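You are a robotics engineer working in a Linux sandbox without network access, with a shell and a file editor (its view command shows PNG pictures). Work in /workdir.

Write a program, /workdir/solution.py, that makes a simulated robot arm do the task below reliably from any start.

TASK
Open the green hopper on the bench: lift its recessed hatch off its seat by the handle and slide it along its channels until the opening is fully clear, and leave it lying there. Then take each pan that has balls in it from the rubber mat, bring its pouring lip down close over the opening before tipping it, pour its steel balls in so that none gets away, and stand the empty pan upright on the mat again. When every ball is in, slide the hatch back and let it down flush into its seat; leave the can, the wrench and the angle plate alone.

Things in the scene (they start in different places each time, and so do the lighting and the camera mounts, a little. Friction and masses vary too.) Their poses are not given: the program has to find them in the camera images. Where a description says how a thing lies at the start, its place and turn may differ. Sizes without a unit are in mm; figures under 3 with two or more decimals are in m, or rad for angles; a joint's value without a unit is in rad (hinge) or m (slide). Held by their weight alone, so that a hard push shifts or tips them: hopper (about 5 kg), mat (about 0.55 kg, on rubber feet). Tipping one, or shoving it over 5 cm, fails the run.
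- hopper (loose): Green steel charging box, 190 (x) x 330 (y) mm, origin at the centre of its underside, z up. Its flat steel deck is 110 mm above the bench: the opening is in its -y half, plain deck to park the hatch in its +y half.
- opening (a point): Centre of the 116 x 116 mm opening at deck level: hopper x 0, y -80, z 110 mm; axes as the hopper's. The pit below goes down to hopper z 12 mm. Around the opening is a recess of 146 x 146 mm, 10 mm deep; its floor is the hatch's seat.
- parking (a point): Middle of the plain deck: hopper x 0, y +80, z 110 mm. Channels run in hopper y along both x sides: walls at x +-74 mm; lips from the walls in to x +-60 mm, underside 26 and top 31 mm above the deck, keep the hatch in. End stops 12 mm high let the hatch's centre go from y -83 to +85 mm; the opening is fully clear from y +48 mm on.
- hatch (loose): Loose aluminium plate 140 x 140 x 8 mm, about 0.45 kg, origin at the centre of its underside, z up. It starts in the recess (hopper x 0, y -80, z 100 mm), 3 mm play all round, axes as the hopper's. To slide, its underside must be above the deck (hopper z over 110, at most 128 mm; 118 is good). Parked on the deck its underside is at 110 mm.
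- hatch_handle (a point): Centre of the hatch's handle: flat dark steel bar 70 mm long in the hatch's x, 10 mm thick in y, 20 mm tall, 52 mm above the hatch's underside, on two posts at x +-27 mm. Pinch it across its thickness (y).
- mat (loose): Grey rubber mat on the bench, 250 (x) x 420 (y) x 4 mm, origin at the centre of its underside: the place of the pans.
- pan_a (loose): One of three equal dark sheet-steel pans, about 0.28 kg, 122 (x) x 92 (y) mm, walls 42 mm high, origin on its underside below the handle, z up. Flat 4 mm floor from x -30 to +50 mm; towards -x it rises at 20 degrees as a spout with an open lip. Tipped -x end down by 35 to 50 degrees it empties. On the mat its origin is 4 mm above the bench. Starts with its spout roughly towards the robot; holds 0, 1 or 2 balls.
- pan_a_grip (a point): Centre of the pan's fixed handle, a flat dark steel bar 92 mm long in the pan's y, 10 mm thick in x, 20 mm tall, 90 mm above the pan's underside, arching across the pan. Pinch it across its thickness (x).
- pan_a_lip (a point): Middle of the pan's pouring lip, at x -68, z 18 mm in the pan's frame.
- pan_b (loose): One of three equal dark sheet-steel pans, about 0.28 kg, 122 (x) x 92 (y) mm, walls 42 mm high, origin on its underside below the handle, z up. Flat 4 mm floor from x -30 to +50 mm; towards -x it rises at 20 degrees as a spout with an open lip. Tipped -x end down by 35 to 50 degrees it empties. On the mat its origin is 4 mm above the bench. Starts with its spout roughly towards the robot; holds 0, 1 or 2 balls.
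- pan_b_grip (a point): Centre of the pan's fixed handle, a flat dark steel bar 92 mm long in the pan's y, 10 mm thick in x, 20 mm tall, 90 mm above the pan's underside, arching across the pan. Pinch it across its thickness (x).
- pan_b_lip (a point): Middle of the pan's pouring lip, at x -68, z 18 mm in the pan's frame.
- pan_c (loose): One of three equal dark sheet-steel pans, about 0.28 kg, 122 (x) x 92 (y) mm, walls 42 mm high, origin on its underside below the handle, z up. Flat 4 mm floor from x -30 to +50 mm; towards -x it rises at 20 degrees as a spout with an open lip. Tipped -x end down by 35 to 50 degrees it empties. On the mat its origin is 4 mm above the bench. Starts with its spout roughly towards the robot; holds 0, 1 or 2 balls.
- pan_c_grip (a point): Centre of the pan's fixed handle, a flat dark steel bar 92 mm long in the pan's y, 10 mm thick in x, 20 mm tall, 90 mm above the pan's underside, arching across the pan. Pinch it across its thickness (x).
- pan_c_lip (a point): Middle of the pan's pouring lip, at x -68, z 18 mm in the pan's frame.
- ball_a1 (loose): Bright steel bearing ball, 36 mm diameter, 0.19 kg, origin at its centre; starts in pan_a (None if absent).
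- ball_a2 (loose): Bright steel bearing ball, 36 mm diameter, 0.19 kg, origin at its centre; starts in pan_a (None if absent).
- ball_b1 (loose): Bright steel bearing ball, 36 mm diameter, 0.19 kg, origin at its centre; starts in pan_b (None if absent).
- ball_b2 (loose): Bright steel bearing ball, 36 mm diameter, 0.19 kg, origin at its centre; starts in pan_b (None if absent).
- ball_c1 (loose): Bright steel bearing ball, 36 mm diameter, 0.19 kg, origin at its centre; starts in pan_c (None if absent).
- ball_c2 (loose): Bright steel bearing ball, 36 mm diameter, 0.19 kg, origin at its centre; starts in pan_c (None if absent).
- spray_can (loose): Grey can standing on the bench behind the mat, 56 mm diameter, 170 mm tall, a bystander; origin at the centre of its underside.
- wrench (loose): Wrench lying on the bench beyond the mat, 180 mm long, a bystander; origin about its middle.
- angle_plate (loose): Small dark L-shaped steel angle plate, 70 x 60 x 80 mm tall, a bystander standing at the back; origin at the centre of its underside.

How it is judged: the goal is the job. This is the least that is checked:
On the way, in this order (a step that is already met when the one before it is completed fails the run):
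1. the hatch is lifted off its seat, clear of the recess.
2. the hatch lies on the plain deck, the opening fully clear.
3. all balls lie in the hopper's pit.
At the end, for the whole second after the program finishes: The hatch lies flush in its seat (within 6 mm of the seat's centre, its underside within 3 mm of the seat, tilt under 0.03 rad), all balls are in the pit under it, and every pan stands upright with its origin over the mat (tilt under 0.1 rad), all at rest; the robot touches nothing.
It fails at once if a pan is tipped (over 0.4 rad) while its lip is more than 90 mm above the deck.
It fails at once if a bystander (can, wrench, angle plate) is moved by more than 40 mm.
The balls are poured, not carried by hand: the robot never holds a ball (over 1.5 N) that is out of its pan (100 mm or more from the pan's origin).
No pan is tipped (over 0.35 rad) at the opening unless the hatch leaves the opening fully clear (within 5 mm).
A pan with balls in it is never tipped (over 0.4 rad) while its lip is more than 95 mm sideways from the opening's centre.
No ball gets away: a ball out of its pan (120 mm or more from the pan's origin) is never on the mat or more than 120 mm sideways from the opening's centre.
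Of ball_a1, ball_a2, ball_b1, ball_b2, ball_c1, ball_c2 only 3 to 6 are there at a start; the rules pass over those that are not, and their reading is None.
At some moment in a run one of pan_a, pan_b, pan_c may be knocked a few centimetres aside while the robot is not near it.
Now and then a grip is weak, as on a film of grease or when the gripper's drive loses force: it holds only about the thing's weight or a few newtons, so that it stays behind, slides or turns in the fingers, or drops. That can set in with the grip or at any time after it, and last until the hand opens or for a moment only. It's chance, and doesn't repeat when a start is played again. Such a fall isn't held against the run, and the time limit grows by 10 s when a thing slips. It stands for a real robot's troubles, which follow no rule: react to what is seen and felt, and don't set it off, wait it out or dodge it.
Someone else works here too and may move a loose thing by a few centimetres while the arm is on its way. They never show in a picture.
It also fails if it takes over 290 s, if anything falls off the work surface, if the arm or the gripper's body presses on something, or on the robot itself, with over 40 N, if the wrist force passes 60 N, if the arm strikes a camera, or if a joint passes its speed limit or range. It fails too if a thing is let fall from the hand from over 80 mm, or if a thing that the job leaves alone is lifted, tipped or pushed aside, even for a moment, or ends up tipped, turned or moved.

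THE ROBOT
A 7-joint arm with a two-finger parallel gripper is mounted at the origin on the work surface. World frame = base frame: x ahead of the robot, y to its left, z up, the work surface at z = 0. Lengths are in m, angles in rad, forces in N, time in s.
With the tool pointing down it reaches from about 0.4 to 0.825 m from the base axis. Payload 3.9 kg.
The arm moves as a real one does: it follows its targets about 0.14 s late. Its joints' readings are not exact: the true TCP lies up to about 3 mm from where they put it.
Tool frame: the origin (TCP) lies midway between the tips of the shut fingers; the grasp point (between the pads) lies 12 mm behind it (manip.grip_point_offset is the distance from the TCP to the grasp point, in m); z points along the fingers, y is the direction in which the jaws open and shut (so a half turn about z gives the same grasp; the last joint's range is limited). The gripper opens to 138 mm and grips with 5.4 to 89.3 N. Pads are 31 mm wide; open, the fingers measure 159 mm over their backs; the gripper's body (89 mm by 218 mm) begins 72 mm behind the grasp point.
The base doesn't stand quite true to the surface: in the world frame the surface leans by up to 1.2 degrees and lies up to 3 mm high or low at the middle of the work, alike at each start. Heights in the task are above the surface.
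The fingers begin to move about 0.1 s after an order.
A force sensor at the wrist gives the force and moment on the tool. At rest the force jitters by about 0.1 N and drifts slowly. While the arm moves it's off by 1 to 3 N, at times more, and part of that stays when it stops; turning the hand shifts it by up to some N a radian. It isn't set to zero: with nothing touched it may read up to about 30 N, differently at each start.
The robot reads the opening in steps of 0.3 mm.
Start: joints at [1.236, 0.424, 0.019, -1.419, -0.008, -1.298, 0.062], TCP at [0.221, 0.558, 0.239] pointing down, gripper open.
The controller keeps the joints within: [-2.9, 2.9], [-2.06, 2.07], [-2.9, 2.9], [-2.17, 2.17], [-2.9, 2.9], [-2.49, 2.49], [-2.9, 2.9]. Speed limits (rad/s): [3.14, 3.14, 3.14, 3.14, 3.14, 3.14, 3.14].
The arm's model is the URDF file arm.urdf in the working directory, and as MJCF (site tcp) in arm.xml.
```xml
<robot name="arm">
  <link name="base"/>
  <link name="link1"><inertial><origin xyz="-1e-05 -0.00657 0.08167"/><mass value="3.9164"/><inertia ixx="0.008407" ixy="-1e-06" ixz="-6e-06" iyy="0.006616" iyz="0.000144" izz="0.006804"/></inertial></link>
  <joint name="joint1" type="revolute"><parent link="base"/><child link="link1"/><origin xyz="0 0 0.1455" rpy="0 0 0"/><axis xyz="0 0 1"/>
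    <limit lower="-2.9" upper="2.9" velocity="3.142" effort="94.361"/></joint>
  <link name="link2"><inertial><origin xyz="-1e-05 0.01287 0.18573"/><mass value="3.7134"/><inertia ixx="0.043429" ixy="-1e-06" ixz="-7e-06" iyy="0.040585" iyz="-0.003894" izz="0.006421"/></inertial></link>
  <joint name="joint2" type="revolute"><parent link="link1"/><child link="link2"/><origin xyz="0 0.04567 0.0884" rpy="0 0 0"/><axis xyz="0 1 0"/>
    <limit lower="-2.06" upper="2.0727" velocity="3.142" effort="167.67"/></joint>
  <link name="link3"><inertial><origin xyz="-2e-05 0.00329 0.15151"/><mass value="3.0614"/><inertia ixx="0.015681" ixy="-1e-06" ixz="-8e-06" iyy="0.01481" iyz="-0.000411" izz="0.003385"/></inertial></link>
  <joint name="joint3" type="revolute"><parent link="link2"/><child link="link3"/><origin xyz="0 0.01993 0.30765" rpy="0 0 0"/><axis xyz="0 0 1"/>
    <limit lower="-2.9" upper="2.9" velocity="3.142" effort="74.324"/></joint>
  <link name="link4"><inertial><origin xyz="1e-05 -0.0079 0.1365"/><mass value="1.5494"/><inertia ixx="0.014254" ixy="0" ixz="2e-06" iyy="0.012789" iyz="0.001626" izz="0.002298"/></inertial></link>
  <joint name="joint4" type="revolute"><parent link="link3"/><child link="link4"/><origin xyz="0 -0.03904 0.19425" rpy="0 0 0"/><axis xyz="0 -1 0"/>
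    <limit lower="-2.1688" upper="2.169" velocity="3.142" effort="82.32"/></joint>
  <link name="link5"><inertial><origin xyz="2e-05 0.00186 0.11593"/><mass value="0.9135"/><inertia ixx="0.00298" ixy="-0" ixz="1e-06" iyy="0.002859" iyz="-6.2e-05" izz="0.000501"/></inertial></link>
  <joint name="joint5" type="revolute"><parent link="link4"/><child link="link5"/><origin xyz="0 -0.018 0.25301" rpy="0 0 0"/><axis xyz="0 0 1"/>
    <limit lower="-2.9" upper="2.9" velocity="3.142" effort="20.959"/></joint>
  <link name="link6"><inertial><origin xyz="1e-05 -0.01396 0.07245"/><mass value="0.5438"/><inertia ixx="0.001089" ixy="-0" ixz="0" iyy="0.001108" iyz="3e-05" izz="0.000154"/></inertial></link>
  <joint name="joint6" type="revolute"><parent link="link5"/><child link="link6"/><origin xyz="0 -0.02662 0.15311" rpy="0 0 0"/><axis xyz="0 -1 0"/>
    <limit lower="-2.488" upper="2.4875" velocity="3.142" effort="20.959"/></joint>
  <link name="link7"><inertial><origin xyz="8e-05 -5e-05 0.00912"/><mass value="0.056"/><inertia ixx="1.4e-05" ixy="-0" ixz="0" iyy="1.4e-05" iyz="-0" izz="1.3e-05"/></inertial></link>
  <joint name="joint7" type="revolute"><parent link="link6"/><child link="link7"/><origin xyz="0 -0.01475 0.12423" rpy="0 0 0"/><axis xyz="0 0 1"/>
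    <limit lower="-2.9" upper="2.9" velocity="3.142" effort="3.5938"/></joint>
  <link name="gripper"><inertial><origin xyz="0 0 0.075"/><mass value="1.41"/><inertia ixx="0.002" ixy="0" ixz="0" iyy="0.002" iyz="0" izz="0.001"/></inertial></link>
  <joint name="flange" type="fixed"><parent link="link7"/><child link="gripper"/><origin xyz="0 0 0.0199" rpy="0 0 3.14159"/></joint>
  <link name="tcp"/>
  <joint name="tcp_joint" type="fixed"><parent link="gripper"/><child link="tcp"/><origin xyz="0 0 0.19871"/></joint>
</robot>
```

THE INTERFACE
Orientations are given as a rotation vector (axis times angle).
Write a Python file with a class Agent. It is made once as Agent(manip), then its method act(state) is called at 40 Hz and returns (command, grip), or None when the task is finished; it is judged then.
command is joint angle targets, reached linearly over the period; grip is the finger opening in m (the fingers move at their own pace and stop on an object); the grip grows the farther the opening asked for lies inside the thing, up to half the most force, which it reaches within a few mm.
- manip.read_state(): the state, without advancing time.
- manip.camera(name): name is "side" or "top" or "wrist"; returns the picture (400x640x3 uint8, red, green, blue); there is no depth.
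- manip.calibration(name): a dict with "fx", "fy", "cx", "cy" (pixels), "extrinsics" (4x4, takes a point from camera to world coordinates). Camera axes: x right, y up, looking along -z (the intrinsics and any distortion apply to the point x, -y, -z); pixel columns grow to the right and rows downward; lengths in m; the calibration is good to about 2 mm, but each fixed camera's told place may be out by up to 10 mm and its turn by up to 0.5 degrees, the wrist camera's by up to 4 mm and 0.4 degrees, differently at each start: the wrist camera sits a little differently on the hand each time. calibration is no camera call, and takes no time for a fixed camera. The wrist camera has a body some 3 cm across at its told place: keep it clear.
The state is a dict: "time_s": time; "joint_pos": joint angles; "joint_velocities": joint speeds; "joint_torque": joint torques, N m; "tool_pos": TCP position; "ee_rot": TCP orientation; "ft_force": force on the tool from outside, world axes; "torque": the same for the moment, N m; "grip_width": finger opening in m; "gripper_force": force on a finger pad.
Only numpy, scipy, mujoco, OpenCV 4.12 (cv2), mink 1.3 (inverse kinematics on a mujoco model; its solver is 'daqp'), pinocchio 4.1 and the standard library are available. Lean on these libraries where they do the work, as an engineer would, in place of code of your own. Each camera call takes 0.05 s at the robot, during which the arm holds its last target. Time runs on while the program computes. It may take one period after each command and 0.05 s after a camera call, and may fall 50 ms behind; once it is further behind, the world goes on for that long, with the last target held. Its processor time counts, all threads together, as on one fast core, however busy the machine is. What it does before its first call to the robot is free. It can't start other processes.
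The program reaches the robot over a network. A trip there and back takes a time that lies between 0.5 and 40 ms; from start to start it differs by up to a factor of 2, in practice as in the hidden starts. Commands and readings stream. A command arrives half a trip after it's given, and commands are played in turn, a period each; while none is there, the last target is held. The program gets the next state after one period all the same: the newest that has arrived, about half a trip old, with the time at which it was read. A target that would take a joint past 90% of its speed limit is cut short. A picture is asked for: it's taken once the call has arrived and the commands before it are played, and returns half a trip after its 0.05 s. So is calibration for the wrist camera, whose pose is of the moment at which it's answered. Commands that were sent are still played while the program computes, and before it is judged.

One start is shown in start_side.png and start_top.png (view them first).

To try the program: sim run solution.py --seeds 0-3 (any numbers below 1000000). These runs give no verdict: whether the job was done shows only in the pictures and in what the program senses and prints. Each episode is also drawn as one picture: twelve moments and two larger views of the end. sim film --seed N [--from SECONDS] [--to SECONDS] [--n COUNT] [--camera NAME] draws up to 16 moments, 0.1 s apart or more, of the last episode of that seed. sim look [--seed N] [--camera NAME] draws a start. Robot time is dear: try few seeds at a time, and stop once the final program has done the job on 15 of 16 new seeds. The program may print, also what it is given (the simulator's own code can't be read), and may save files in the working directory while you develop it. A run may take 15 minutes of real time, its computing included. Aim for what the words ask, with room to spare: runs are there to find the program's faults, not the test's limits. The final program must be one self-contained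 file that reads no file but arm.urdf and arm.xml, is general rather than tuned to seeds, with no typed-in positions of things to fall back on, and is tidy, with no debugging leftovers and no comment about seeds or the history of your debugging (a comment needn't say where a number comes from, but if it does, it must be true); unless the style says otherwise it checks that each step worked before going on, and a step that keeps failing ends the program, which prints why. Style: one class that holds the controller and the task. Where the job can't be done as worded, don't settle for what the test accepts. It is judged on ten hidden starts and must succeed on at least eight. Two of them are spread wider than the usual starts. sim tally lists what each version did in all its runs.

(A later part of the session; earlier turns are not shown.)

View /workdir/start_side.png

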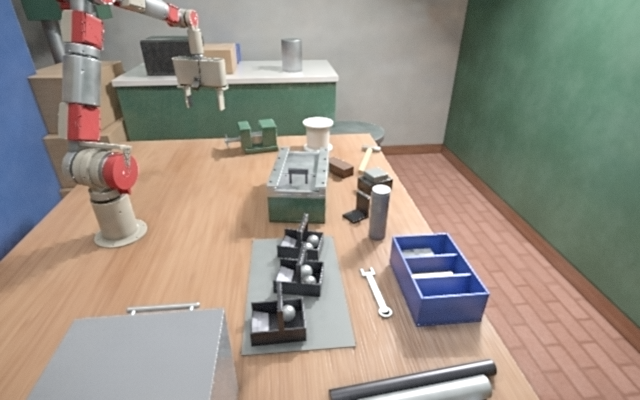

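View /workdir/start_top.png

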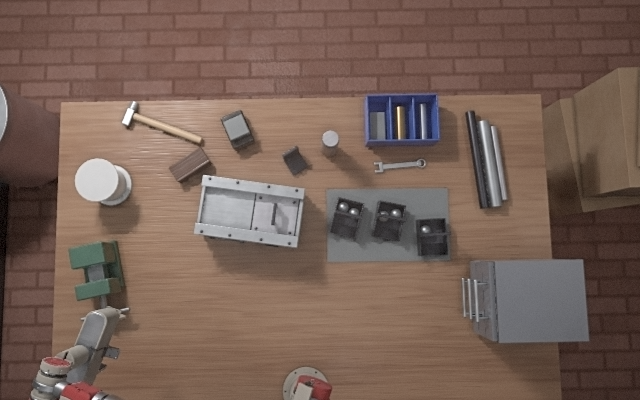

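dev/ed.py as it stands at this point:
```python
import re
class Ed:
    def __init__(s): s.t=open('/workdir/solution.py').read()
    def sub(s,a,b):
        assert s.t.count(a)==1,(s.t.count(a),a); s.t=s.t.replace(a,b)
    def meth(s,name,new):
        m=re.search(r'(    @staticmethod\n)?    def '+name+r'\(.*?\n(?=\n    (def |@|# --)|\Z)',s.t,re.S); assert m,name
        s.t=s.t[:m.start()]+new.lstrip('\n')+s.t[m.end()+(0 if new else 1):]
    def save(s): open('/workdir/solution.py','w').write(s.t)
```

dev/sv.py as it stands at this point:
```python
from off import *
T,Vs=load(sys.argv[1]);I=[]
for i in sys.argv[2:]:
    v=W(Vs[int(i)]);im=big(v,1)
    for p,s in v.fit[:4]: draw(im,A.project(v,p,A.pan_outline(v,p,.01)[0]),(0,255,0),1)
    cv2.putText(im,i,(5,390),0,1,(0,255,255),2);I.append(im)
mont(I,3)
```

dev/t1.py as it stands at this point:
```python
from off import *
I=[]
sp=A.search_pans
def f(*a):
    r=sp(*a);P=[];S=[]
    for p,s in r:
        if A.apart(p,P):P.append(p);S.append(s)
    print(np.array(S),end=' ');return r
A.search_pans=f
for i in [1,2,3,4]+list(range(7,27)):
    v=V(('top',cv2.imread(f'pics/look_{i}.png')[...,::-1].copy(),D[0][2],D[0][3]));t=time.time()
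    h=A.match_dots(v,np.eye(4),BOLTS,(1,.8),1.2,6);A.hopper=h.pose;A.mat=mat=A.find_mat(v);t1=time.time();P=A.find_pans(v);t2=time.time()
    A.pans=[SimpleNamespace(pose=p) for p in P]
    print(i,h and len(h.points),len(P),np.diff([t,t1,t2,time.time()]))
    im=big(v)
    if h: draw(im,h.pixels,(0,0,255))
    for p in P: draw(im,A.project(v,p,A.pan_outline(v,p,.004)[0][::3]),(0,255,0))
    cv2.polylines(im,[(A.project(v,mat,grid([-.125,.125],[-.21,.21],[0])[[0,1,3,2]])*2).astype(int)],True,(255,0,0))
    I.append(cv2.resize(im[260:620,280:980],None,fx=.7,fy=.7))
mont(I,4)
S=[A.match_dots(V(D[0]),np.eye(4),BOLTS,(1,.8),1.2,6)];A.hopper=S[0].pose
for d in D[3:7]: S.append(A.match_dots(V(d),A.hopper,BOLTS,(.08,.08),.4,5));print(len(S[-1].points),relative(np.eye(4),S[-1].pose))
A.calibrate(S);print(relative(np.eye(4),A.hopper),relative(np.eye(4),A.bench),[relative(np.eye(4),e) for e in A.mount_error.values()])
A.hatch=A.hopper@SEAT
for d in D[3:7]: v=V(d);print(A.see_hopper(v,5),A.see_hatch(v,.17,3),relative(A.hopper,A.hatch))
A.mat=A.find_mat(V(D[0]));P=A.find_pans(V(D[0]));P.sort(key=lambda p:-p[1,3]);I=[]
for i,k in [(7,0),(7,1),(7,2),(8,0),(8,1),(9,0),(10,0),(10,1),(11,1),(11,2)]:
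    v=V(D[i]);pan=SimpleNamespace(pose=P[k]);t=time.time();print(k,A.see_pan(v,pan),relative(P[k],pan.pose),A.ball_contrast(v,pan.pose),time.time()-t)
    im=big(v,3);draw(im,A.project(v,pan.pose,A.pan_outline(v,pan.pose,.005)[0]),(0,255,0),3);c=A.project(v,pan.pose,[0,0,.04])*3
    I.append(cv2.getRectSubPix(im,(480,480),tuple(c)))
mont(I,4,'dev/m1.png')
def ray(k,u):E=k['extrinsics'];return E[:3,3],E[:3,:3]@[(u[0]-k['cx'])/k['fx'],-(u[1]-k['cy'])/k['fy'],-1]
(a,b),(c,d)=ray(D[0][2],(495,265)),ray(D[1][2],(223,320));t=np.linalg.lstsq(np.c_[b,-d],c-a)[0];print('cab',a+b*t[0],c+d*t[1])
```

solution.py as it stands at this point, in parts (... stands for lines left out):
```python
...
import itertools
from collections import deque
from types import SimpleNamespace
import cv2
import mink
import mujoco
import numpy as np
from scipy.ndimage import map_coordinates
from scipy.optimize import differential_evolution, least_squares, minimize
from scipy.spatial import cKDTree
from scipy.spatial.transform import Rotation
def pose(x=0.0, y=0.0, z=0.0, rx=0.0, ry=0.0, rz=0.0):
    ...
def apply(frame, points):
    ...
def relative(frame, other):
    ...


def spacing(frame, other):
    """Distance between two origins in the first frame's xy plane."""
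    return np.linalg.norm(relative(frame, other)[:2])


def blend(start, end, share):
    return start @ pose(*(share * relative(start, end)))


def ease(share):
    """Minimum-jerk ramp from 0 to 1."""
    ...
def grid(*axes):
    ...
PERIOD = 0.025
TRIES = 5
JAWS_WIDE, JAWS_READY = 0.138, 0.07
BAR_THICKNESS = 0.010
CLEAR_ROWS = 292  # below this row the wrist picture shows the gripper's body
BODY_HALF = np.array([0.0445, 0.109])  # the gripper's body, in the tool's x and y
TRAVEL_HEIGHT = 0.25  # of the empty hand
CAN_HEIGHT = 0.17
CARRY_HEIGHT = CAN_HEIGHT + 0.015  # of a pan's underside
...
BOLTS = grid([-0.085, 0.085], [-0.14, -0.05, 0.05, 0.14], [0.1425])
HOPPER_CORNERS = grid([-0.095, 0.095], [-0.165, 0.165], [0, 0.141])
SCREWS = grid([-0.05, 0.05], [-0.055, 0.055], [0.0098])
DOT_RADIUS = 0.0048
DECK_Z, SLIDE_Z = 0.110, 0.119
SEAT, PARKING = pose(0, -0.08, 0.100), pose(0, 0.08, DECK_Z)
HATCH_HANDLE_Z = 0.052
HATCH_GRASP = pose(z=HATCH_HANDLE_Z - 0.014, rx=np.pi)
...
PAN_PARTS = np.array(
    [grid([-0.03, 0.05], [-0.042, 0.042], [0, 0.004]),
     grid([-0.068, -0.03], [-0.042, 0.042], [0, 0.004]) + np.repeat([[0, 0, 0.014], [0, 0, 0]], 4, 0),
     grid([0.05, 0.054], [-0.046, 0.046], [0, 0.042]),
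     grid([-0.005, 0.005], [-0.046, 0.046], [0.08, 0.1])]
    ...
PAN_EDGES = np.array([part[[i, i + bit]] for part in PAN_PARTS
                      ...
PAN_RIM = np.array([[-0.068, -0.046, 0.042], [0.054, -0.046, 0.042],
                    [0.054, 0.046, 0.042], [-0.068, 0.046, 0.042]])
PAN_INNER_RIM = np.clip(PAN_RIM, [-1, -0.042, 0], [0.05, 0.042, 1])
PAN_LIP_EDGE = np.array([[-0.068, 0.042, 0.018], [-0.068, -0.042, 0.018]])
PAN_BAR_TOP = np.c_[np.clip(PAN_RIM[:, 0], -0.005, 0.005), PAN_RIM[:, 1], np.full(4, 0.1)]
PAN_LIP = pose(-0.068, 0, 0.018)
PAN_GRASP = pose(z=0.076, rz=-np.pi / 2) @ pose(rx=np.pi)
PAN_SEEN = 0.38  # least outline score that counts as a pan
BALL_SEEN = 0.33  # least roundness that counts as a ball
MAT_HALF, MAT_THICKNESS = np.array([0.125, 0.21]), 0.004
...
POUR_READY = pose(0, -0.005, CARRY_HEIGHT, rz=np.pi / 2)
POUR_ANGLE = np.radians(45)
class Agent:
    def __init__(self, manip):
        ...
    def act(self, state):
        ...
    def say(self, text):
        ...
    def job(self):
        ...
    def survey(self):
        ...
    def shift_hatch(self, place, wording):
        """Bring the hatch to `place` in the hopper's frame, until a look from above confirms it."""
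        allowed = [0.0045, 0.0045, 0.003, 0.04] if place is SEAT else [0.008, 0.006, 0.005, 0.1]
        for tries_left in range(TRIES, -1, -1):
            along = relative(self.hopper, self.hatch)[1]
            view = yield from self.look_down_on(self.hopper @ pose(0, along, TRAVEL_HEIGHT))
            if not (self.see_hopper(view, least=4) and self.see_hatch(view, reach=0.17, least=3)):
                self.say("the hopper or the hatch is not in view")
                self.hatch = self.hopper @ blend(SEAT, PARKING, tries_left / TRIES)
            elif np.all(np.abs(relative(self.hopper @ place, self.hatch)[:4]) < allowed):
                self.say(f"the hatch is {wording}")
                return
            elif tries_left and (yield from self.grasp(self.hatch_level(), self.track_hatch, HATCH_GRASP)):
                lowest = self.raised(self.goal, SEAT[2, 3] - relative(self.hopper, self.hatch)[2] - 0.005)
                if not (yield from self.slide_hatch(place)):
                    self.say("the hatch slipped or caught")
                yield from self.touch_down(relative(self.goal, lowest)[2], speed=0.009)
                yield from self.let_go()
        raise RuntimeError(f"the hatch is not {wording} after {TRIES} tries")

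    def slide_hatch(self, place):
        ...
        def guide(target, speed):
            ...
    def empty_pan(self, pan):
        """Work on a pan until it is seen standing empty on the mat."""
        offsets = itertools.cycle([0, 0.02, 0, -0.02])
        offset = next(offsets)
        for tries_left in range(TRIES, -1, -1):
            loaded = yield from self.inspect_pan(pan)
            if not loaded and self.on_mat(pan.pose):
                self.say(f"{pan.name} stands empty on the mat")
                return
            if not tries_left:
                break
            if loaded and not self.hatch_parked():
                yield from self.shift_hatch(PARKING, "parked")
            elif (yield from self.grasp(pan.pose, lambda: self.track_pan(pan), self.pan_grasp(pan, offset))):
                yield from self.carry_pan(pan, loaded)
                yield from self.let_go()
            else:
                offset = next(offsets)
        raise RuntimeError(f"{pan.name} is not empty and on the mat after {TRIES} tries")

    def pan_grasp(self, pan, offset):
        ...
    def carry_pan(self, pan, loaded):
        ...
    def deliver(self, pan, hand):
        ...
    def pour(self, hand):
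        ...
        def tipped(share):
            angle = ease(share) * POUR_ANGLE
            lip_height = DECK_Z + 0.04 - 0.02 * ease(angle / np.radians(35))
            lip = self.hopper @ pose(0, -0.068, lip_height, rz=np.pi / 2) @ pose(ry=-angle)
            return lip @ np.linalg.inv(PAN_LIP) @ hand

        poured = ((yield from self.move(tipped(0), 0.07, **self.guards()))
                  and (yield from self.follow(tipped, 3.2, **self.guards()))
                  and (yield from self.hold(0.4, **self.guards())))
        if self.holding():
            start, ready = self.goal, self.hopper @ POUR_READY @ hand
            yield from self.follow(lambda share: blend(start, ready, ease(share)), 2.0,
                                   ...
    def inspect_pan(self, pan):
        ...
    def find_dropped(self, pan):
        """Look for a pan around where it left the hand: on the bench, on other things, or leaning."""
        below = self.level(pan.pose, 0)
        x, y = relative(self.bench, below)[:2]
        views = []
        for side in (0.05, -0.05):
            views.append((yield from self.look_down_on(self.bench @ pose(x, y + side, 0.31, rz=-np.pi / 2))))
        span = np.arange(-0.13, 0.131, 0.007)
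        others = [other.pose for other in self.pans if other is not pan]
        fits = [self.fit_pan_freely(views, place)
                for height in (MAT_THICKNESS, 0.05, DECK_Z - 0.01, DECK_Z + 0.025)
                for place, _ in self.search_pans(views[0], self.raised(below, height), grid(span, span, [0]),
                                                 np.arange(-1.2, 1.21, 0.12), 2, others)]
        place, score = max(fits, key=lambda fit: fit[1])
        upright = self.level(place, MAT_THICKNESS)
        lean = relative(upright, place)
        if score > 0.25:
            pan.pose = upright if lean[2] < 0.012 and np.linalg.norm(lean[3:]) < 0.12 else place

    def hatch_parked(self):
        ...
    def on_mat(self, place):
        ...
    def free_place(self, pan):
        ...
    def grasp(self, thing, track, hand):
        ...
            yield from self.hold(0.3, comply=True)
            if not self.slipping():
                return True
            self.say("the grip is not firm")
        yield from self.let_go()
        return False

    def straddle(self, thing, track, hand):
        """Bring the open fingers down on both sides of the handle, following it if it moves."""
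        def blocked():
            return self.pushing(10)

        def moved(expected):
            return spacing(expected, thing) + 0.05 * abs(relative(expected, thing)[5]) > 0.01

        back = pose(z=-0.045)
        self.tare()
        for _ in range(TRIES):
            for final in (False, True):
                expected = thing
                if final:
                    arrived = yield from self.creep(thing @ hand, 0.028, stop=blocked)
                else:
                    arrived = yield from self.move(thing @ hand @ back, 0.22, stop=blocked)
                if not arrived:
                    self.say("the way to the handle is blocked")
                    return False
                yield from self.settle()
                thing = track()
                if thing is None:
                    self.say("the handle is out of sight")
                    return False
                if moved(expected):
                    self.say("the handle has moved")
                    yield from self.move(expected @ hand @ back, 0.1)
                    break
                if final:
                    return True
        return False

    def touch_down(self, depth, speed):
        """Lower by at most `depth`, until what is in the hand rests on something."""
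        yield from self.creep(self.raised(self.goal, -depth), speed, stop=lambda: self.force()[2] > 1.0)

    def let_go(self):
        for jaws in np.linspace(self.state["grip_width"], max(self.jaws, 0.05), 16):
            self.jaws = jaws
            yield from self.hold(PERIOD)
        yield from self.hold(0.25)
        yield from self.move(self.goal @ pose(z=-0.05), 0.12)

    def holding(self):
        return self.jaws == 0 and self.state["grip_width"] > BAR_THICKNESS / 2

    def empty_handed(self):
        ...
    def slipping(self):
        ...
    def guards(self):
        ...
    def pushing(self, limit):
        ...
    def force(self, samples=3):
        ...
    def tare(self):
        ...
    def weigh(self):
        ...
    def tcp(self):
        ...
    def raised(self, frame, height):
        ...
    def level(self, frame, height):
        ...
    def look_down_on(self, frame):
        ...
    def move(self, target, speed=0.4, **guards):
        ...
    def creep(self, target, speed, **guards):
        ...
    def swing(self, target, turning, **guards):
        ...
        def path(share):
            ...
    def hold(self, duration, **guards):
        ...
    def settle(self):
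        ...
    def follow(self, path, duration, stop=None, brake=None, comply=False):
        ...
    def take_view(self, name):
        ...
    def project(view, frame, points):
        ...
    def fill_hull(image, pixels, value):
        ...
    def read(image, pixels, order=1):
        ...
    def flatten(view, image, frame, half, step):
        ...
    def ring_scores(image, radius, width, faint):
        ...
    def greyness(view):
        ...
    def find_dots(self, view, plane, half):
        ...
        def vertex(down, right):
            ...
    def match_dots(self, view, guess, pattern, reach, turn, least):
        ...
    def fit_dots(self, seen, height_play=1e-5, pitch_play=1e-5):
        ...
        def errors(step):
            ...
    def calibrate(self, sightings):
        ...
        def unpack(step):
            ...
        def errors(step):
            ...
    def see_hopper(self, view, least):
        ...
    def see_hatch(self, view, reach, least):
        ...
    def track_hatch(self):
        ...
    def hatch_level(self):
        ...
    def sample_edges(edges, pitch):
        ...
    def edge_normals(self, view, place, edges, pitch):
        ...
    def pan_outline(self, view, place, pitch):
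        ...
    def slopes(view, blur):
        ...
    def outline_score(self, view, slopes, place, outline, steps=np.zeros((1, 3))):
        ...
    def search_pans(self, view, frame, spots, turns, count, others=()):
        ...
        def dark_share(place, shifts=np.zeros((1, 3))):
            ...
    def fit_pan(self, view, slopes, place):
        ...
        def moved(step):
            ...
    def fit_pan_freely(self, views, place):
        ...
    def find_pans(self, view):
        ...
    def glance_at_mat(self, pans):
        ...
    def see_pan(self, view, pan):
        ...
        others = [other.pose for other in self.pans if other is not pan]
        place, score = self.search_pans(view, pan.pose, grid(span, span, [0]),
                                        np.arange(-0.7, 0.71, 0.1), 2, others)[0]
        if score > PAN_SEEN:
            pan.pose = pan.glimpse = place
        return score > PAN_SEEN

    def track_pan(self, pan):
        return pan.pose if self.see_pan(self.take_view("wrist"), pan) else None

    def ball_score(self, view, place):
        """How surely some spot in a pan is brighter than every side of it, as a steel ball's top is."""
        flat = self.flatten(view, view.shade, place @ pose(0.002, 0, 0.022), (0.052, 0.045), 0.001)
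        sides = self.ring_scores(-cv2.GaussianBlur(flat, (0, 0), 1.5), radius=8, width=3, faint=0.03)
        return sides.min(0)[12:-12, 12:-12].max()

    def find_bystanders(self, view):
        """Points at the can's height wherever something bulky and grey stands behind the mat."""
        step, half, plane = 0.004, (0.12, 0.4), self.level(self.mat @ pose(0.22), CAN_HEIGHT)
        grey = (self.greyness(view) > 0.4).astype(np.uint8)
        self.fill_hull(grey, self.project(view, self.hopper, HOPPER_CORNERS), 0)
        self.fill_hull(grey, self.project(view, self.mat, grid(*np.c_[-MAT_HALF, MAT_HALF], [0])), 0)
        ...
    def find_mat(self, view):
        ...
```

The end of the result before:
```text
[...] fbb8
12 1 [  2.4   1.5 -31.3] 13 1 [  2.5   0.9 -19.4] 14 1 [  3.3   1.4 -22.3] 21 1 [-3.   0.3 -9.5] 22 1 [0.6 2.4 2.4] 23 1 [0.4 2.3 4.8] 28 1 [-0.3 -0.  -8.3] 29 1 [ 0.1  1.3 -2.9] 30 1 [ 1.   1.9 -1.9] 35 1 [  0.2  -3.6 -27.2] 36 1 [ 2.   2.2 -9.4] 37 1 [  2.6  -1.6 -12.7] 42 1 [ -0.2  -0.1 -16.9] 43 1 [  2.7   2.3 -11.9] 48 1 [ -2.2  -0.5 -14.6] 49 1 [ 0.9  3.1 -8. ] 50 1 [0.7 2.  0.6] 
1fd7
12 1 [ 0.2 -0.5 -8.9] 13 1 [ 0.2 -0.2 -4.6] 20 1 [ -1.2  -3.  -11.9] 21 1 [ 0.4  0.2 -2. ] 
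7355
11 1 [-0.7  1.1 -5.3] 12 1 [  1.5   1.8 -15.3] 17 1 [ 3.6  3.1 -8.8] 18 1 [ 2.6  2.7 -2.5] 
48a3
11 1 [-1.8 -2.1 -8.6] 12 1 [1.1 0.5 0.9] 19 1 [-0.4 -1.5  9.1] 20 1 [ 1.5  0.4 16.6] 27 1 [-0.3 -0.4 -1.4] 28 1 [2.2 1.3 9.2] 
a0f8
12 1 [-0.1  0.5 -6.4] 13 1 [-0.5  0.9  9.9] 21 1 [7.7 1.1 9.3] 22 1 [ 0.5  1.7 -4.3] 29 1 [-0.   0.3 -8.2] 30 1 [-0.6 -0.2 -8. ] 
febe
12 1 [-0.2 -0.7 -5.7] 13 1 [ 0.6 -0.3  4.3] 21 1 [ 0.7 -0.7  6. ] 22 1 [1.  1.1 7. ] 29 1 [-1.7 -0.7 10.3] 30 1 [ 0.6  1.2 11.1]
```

```bash
cd /workdir; cat > dev/e7.py <<'E'
from ed import Ed
e=Ed()
e.meth('track_pan','''
    def track_pan(self, pan):
        """The pan's pose; this slanted view overrules the one from above only if the pan has moved."""
        known = pan.pose
        if not self.see_pan(self.take_view("wrist"), pan):
            return None
        if not displaced(known, pan.pose):
            pan.pose = pan.glimpse = known
        return pan.pose
''')
e.sub('def blend(','''def displaced(before, after):
    """Whether two sightings of a thing differ by more than the cameras' error."""
    return spacing(before, after) + 0.05 * abs(relative(before, after)[5]) > 0.011


def blend(''')
e.meth('grasp','''
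    def pinch(self):
        """Shut the fingers on the straddled handle, gripping anew if the grip feels weak."""
        self.tare()
        for _ in range(3):
            yield from self.move_jaws(0.024, 0.3)
            yield from self.move_jaws(0, 0.6, comply=True)
            yield from self.hold(0.3, comply=True)
            if not self.slipping():
                return True
            self.say("the grip is not firm")
            yield from self.move_jaws(JAWS_READY, 0.7)
        yield from self.let_go()
        return False

    def move_jaws(self, opening, duration, **guards):
        for jaws in np.linspace(self.jaws, opening, round(duration / PERIOD)):
            self.jaws = jaws
            yield from self.hold(PERIOD, **guards)
''')
e.meth('straddle','''
    def straddle(self, thing, track, hand):
        """Bring the open fingers down around the handle of `thing`, whose pose `track` measures anew."""
        self.jaws = JAWS_READY
        self.tare()
        above = hand @ pose(z=-0.045)
        for _ in range(TRIES):
            for motion, stage, speed in [(self.move, above, 0.22), (self.creep, hand, 0.028)]:
                expected = thing
                arrived = yield from motion(thing @ stage, speed, stop=lambda: self.pushing(10))
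                yield from self.settle()
                thing = track() if arrived else None
                if thing is None:
                    self.say("the handle is out of sight" if arrived else "the way to the handle is blocked")
                    yield from self.let_go()
                    return False
                if displaced(expected, thing):
                    self.say("the handle has moved")
                    yield from self.move(expected @ above, 0.1)
                    break
            else:
                return True
        return False
''')
e.meth('let_go','''
    def let_go(self):
        yield from self.move_jaws(max(self.jaws, 0.05), 0.5)
        yield from self.hold(0.25)
        yield from self.move(self.goal @ pose(z=-0.05), 0.12)
''')
e.sub('''elif tries_left and (yield from self.grasp(self.hatch_level(), self.track_hatch, HATCH_GRASP)):''','''elif (tries_left and (yield from self.straddle(self.hatch_level(), self.track_hatch, HATCH_GRASP))
                  and (yield from self.pinch())):''')
e.sub('''            elif (yield from self.grasp(pan.pose, lambda: self.track_pan(pan), self.pan_grasp(pan, offset))):
                yield from self.carry_pan(pan, loaded)
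                yield from self.let_go()
            else:
                offset = next(offsets)
''','''            elif not (yield from self.straddle(pan.pose, lambda: self.track_pan(pan),
                                               self.pan_grasp(pan, offset))):
                offset = next(offsets)
            elif (yield from self.pinch()):
                yield from self.carry_pan(pan, loaded)
                yield from self.let_go()
''')
e.sub('lean[2] < 0.012 and np.linalg.norm(lean[3:]) < 0.12','lean[2] < 0.015 and np.linalg.norm(lean[3:]) < 0.2')
e.sub('ease(share)), 2.0,','ease(share)), 2.4,')
e.save()
E
python3 dev/e7.py
mk(){ (cat solution.py dev/tail.py; echo "PLAN=$2"; cat dev/inj.py) > $1; }
mk injA.py "[('carry_pan/swing',1.2,.4,.016)]"
mk injB.py "[('deliver/swing',1.0,.12,.0098),('let_go',0,0,0),('deliver/swing',1.0,.4,.016)]"
sim run injA.py --seeds 11; sim run injB.py --seeds 21
```

```text
seed 11: ran (139.42 s, 8.18 s of it while the program computed)
  peaks (forces smoothed over 0.04 s; joint_speed as a share of its limit): {'wrist_N': 8.37, 'joint_speed': 0.6}; upsets: ['pan_c knocked at 24.8 s']
  printed:
    LOG 0eeb
      27.6 s  the hatch is parked
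      31.5 s  pan 1 stands empty on the mat
      54.0 s  pan 2 poured: 6.0 N before, 2.3 N after
      55.6 s  INJECTED carry_pan/swing at 55.2
      57.3 s  pan 2 slipped or did not reach the mat
      69.9 s  the handle has moved
      73.7 s  the handle has moved
      76.7 s  the handle has moved
      82.1 s  the grip is not firm
      84.0 s  the grip is not firm
      85.9 s  the grip is not firm
      92.7 s  the handle has moved
      94.6 s  the handle has moved
      97.1 s  the handle has moved
     100.9 s  the handle has moved
     104.0 s  the handle has moved
     109.0 s  the handle has moved
     114.1 s  the grip is not firm
     116.0 s  the grip is not firm
     117.9 s  the grip is not firm
     123.9 s  the handle has moved
     129.0 s  the grip is not firm
     130.9 s  the grip is not firm
     132.8 s  the grip is not firm
     137.6 s  giving up: pan 2 is not empty and on the mat after 5 tries
seed 11 drawn, picture: /workdir/pics/film_13_11.png
1 run
seed 21: ran (139.85 s, 7.84 s of it while the program computed)
  peaks (forces smoothed over 0.04 s; joint_speed as a share of its limit): {'wrist_N': 10.03, 'joint_speed': 0.58}; upsets: ['pan_a knocked at 52.4 s']
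  printed:
    LOG 8722
      31.1 s  the hatch is parked
      43.8 s  INJECTED deliver/swing at 43.7
      44.4 s  pouring pan 1 was broken off
      50.1 s  INJECTED let_go at 50.1
      63.6 s  INJECTED deliver/swing at 63.2
      63.8 s  pouring pan 1 was broken off
      63.8 s  pan 1 slipped or did not reach the mat
      84.7 s  the handle has moved
      86.9 s  the handle has moved
      91.5 s  the handle has moved
      93.8 s  the handle has moved
      98.2 s  the handle has moved
     106.4 s  the handle has moved
     111.5 s  the grip is not firm
     113.4 s  the grip is not firm
     115.3 s  the grip is not firm
     124.5 s  the handle has moved
     128.2 s  the handle has moved
     130.4 s  the handle has moved
     131.9 s  the handle has moved
     133.6 s  the handle has moved
     138.1 s  giving up: pan 1 is not empty and on the mat after 5 tries
seed 21 drawn, picture: /workdir/pics/film_14_21.png
1 run
```

```bash
cd /workdir; grep -A22 "slipped" dev/log/0eeb.txt | cut -c1-110; grep -A22 "slipped" dev/log/8722.txt| cut -c1-110; a=$(grep -m1 free dev/log/0eeb.txt | awk '{print substr($2,2)}'); b=$(grep -m1 free dev/log/8722.txt | awk '{print substr($2,2)}'); python3 dev/sv.py 0eeb $((a-1)) $((a+1)) $((a+3)); cp dev/m.png dev/m1.png; python3 dev/sv.py 8722 $((b-1)) $((b+1)) $((b+3)); python3 -c "
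import cv2,numpy as np;cv2.imwrite('dev/m.png',np.vstack([cv2.imread('dev/m1.png'),cv2.imread('dev/m.png')]))"
```

View /workdir/dev/m.png

```text
  57.3 v15 ## pan 2 slipped or did not reach the mat
  64.0 v17 pan wrist [0.48, 0.45] [61.5 35.1 -0.  -0.   0.  97.5]
  64.0 v17 free 0.30 [ 608.5   76.3  -13.2 -243.5   93.4 1408.6]
  64.0 v17 free 0.34 [ 644.   121.2   40.6  123.3 -386.6 1398.2]
  64.0 v17 pan wrist [0.5, 0.46] [64.6 28.   0.   0.   0.  80.7]
  64.0 v17 free 0.29 [ 619.5  111.7   66.6  245.  -192.5 1364.2]
  64.0 v17 free 0.35 [ 643.1  120.2   44.4  125.2 -387.2 1390.2]
  64.0 v17 pan wrist [0.49, 0.43] [56.1 19.7  0.   0.   0.  86.9]
  64.0 v17 free 0.37 [ 625.9   91.2   89.4 -451.5  315.7 1228.9]
  64.0 v17 free 0.26 [ 617.8  113.7  118.8  398.1 -432.  1327.9]
  64.0 v17 pan wrist [0.53, 0.4] [40.4 13.6 -0.   0.   0.  86.6]
  64.0 v17 free 0.32 [ 619.9   77.   130.   -96.4 -117.2 1379. ]
  64.0 v17 free 0.24 [ 767.5  115.2  103.3  258.1 -744.2 1412.9]
  68.1 v18 pan wrist [0.58, 0.45] [-1.1 -0.8  0.   0.   0.  96.2]
  68.1 v18 ball 0.51
  69.9 v19 pan wrist [0.43, 0.39] [-12.4  -0.8   0.    0.   -0.  141. ]
  69.9 v19 ## the handle has moved
  71.5 v20 pan wrist [0.44, 0.4] [ 0.3 -0.2 -0.   0.  -0.  -5.4]
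  73.7 v21 pan wrist [0.43, 0.38] [  9.7   7.5   0.    0.   -0.  -85.3]
  73.7 v21 ## the handle has moved
  76.7 v22 pan wrist [0.44, 0.37] [-8.4 -8.   0.   0.  -0.  70.7]
  76.7 v22 ## the handle has moved
  78.5 v23 pan wrist [0.43, 0.4] [ 0.5 -0.4  0.  -0.  -0.   2.9]
  63.8 v16 ## pan 1 slipped or did not reach the mat
  69.7 v18 pan wrist [0.54, 0.45] [ 39.6 -64.   -0.    0.   -0.  168.9]
  69.7 v18 free 0.40 [ 675.9   71.5   35.9 -237.4 -108.7 1388.4]
  69.7 v18 free 0.37 [ 681.8   59.7    6.3 -461.   141.6 1333.8]
  69.7 v18 pan wrist [0.52, 0.44] [ 33.1 -53.    0.    0.   -0.  161.2]
  69.7 v18 free 0.38 [ 674.3   70.3   40.3 -237.2 -101.6 1389.1]
  69.7 v18 free 0.40 [ 674.9   69.8   43.  -238.8 -106.5 1389.4]
  69.7 v18 pan wrist [0.42, 0.37] [ 24.8 -40.8  -0.    0.   -0.  154.4]
  69.7 v18 free 0.37 [ 619.9   56.9  112.4 -372.8  585.5 1373.3]
  69.7 v18 free 0.35 [ 624.5   54.7  124.9 -529.2  628.9 1330.4]
  69.7 v18 pan wrist [0.39, 0.37] [ 23.5 -14.9   0.    0.   -0.  139.7]
  69.7 v18 free 0.31 [ 642.4   60.1  101.4  348.4  363.6 1367.1]
  69.7 v18 free 0.34 [ 625.7   78.3  146.8  -18.4   87.9 1402.1]
  74.2 v19 pan wrist [0.45, 0.45] [35.2 14.9  0.  -0.   0.  -8.5]
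  75.7 v20 pan wrist [0.48, 0.34] [-43.4  -3.6  -0.    0.   -0.   41. ]
  77.8 v21 pan wrist [0.44, 0.41] [  1.8   1.6  -0.   -0.    0.  -39.1]
  77.8 v21 ball 0.01
  80.1 v22 pan wrist [0.51, 0.34] [ 8.3 -4.8  0.   0.   0.  11.7]
  80.1 v22 ball -0.00
  82.5 v23 pan wrist [0.44, 0.38] [ 5.   2.6  0.   0.  -0.  -1. ]
  84.7 v24 pan wrist [0.44, 0.35] [13.2  6.9  0.   0.   0.   1. ]
  84.7 v24 ## the handle has moved
  86.9 v25 pan wrist [0.49, 0.42] [-21.1  -7.3   0.   -0.   -0.    0.1]
```

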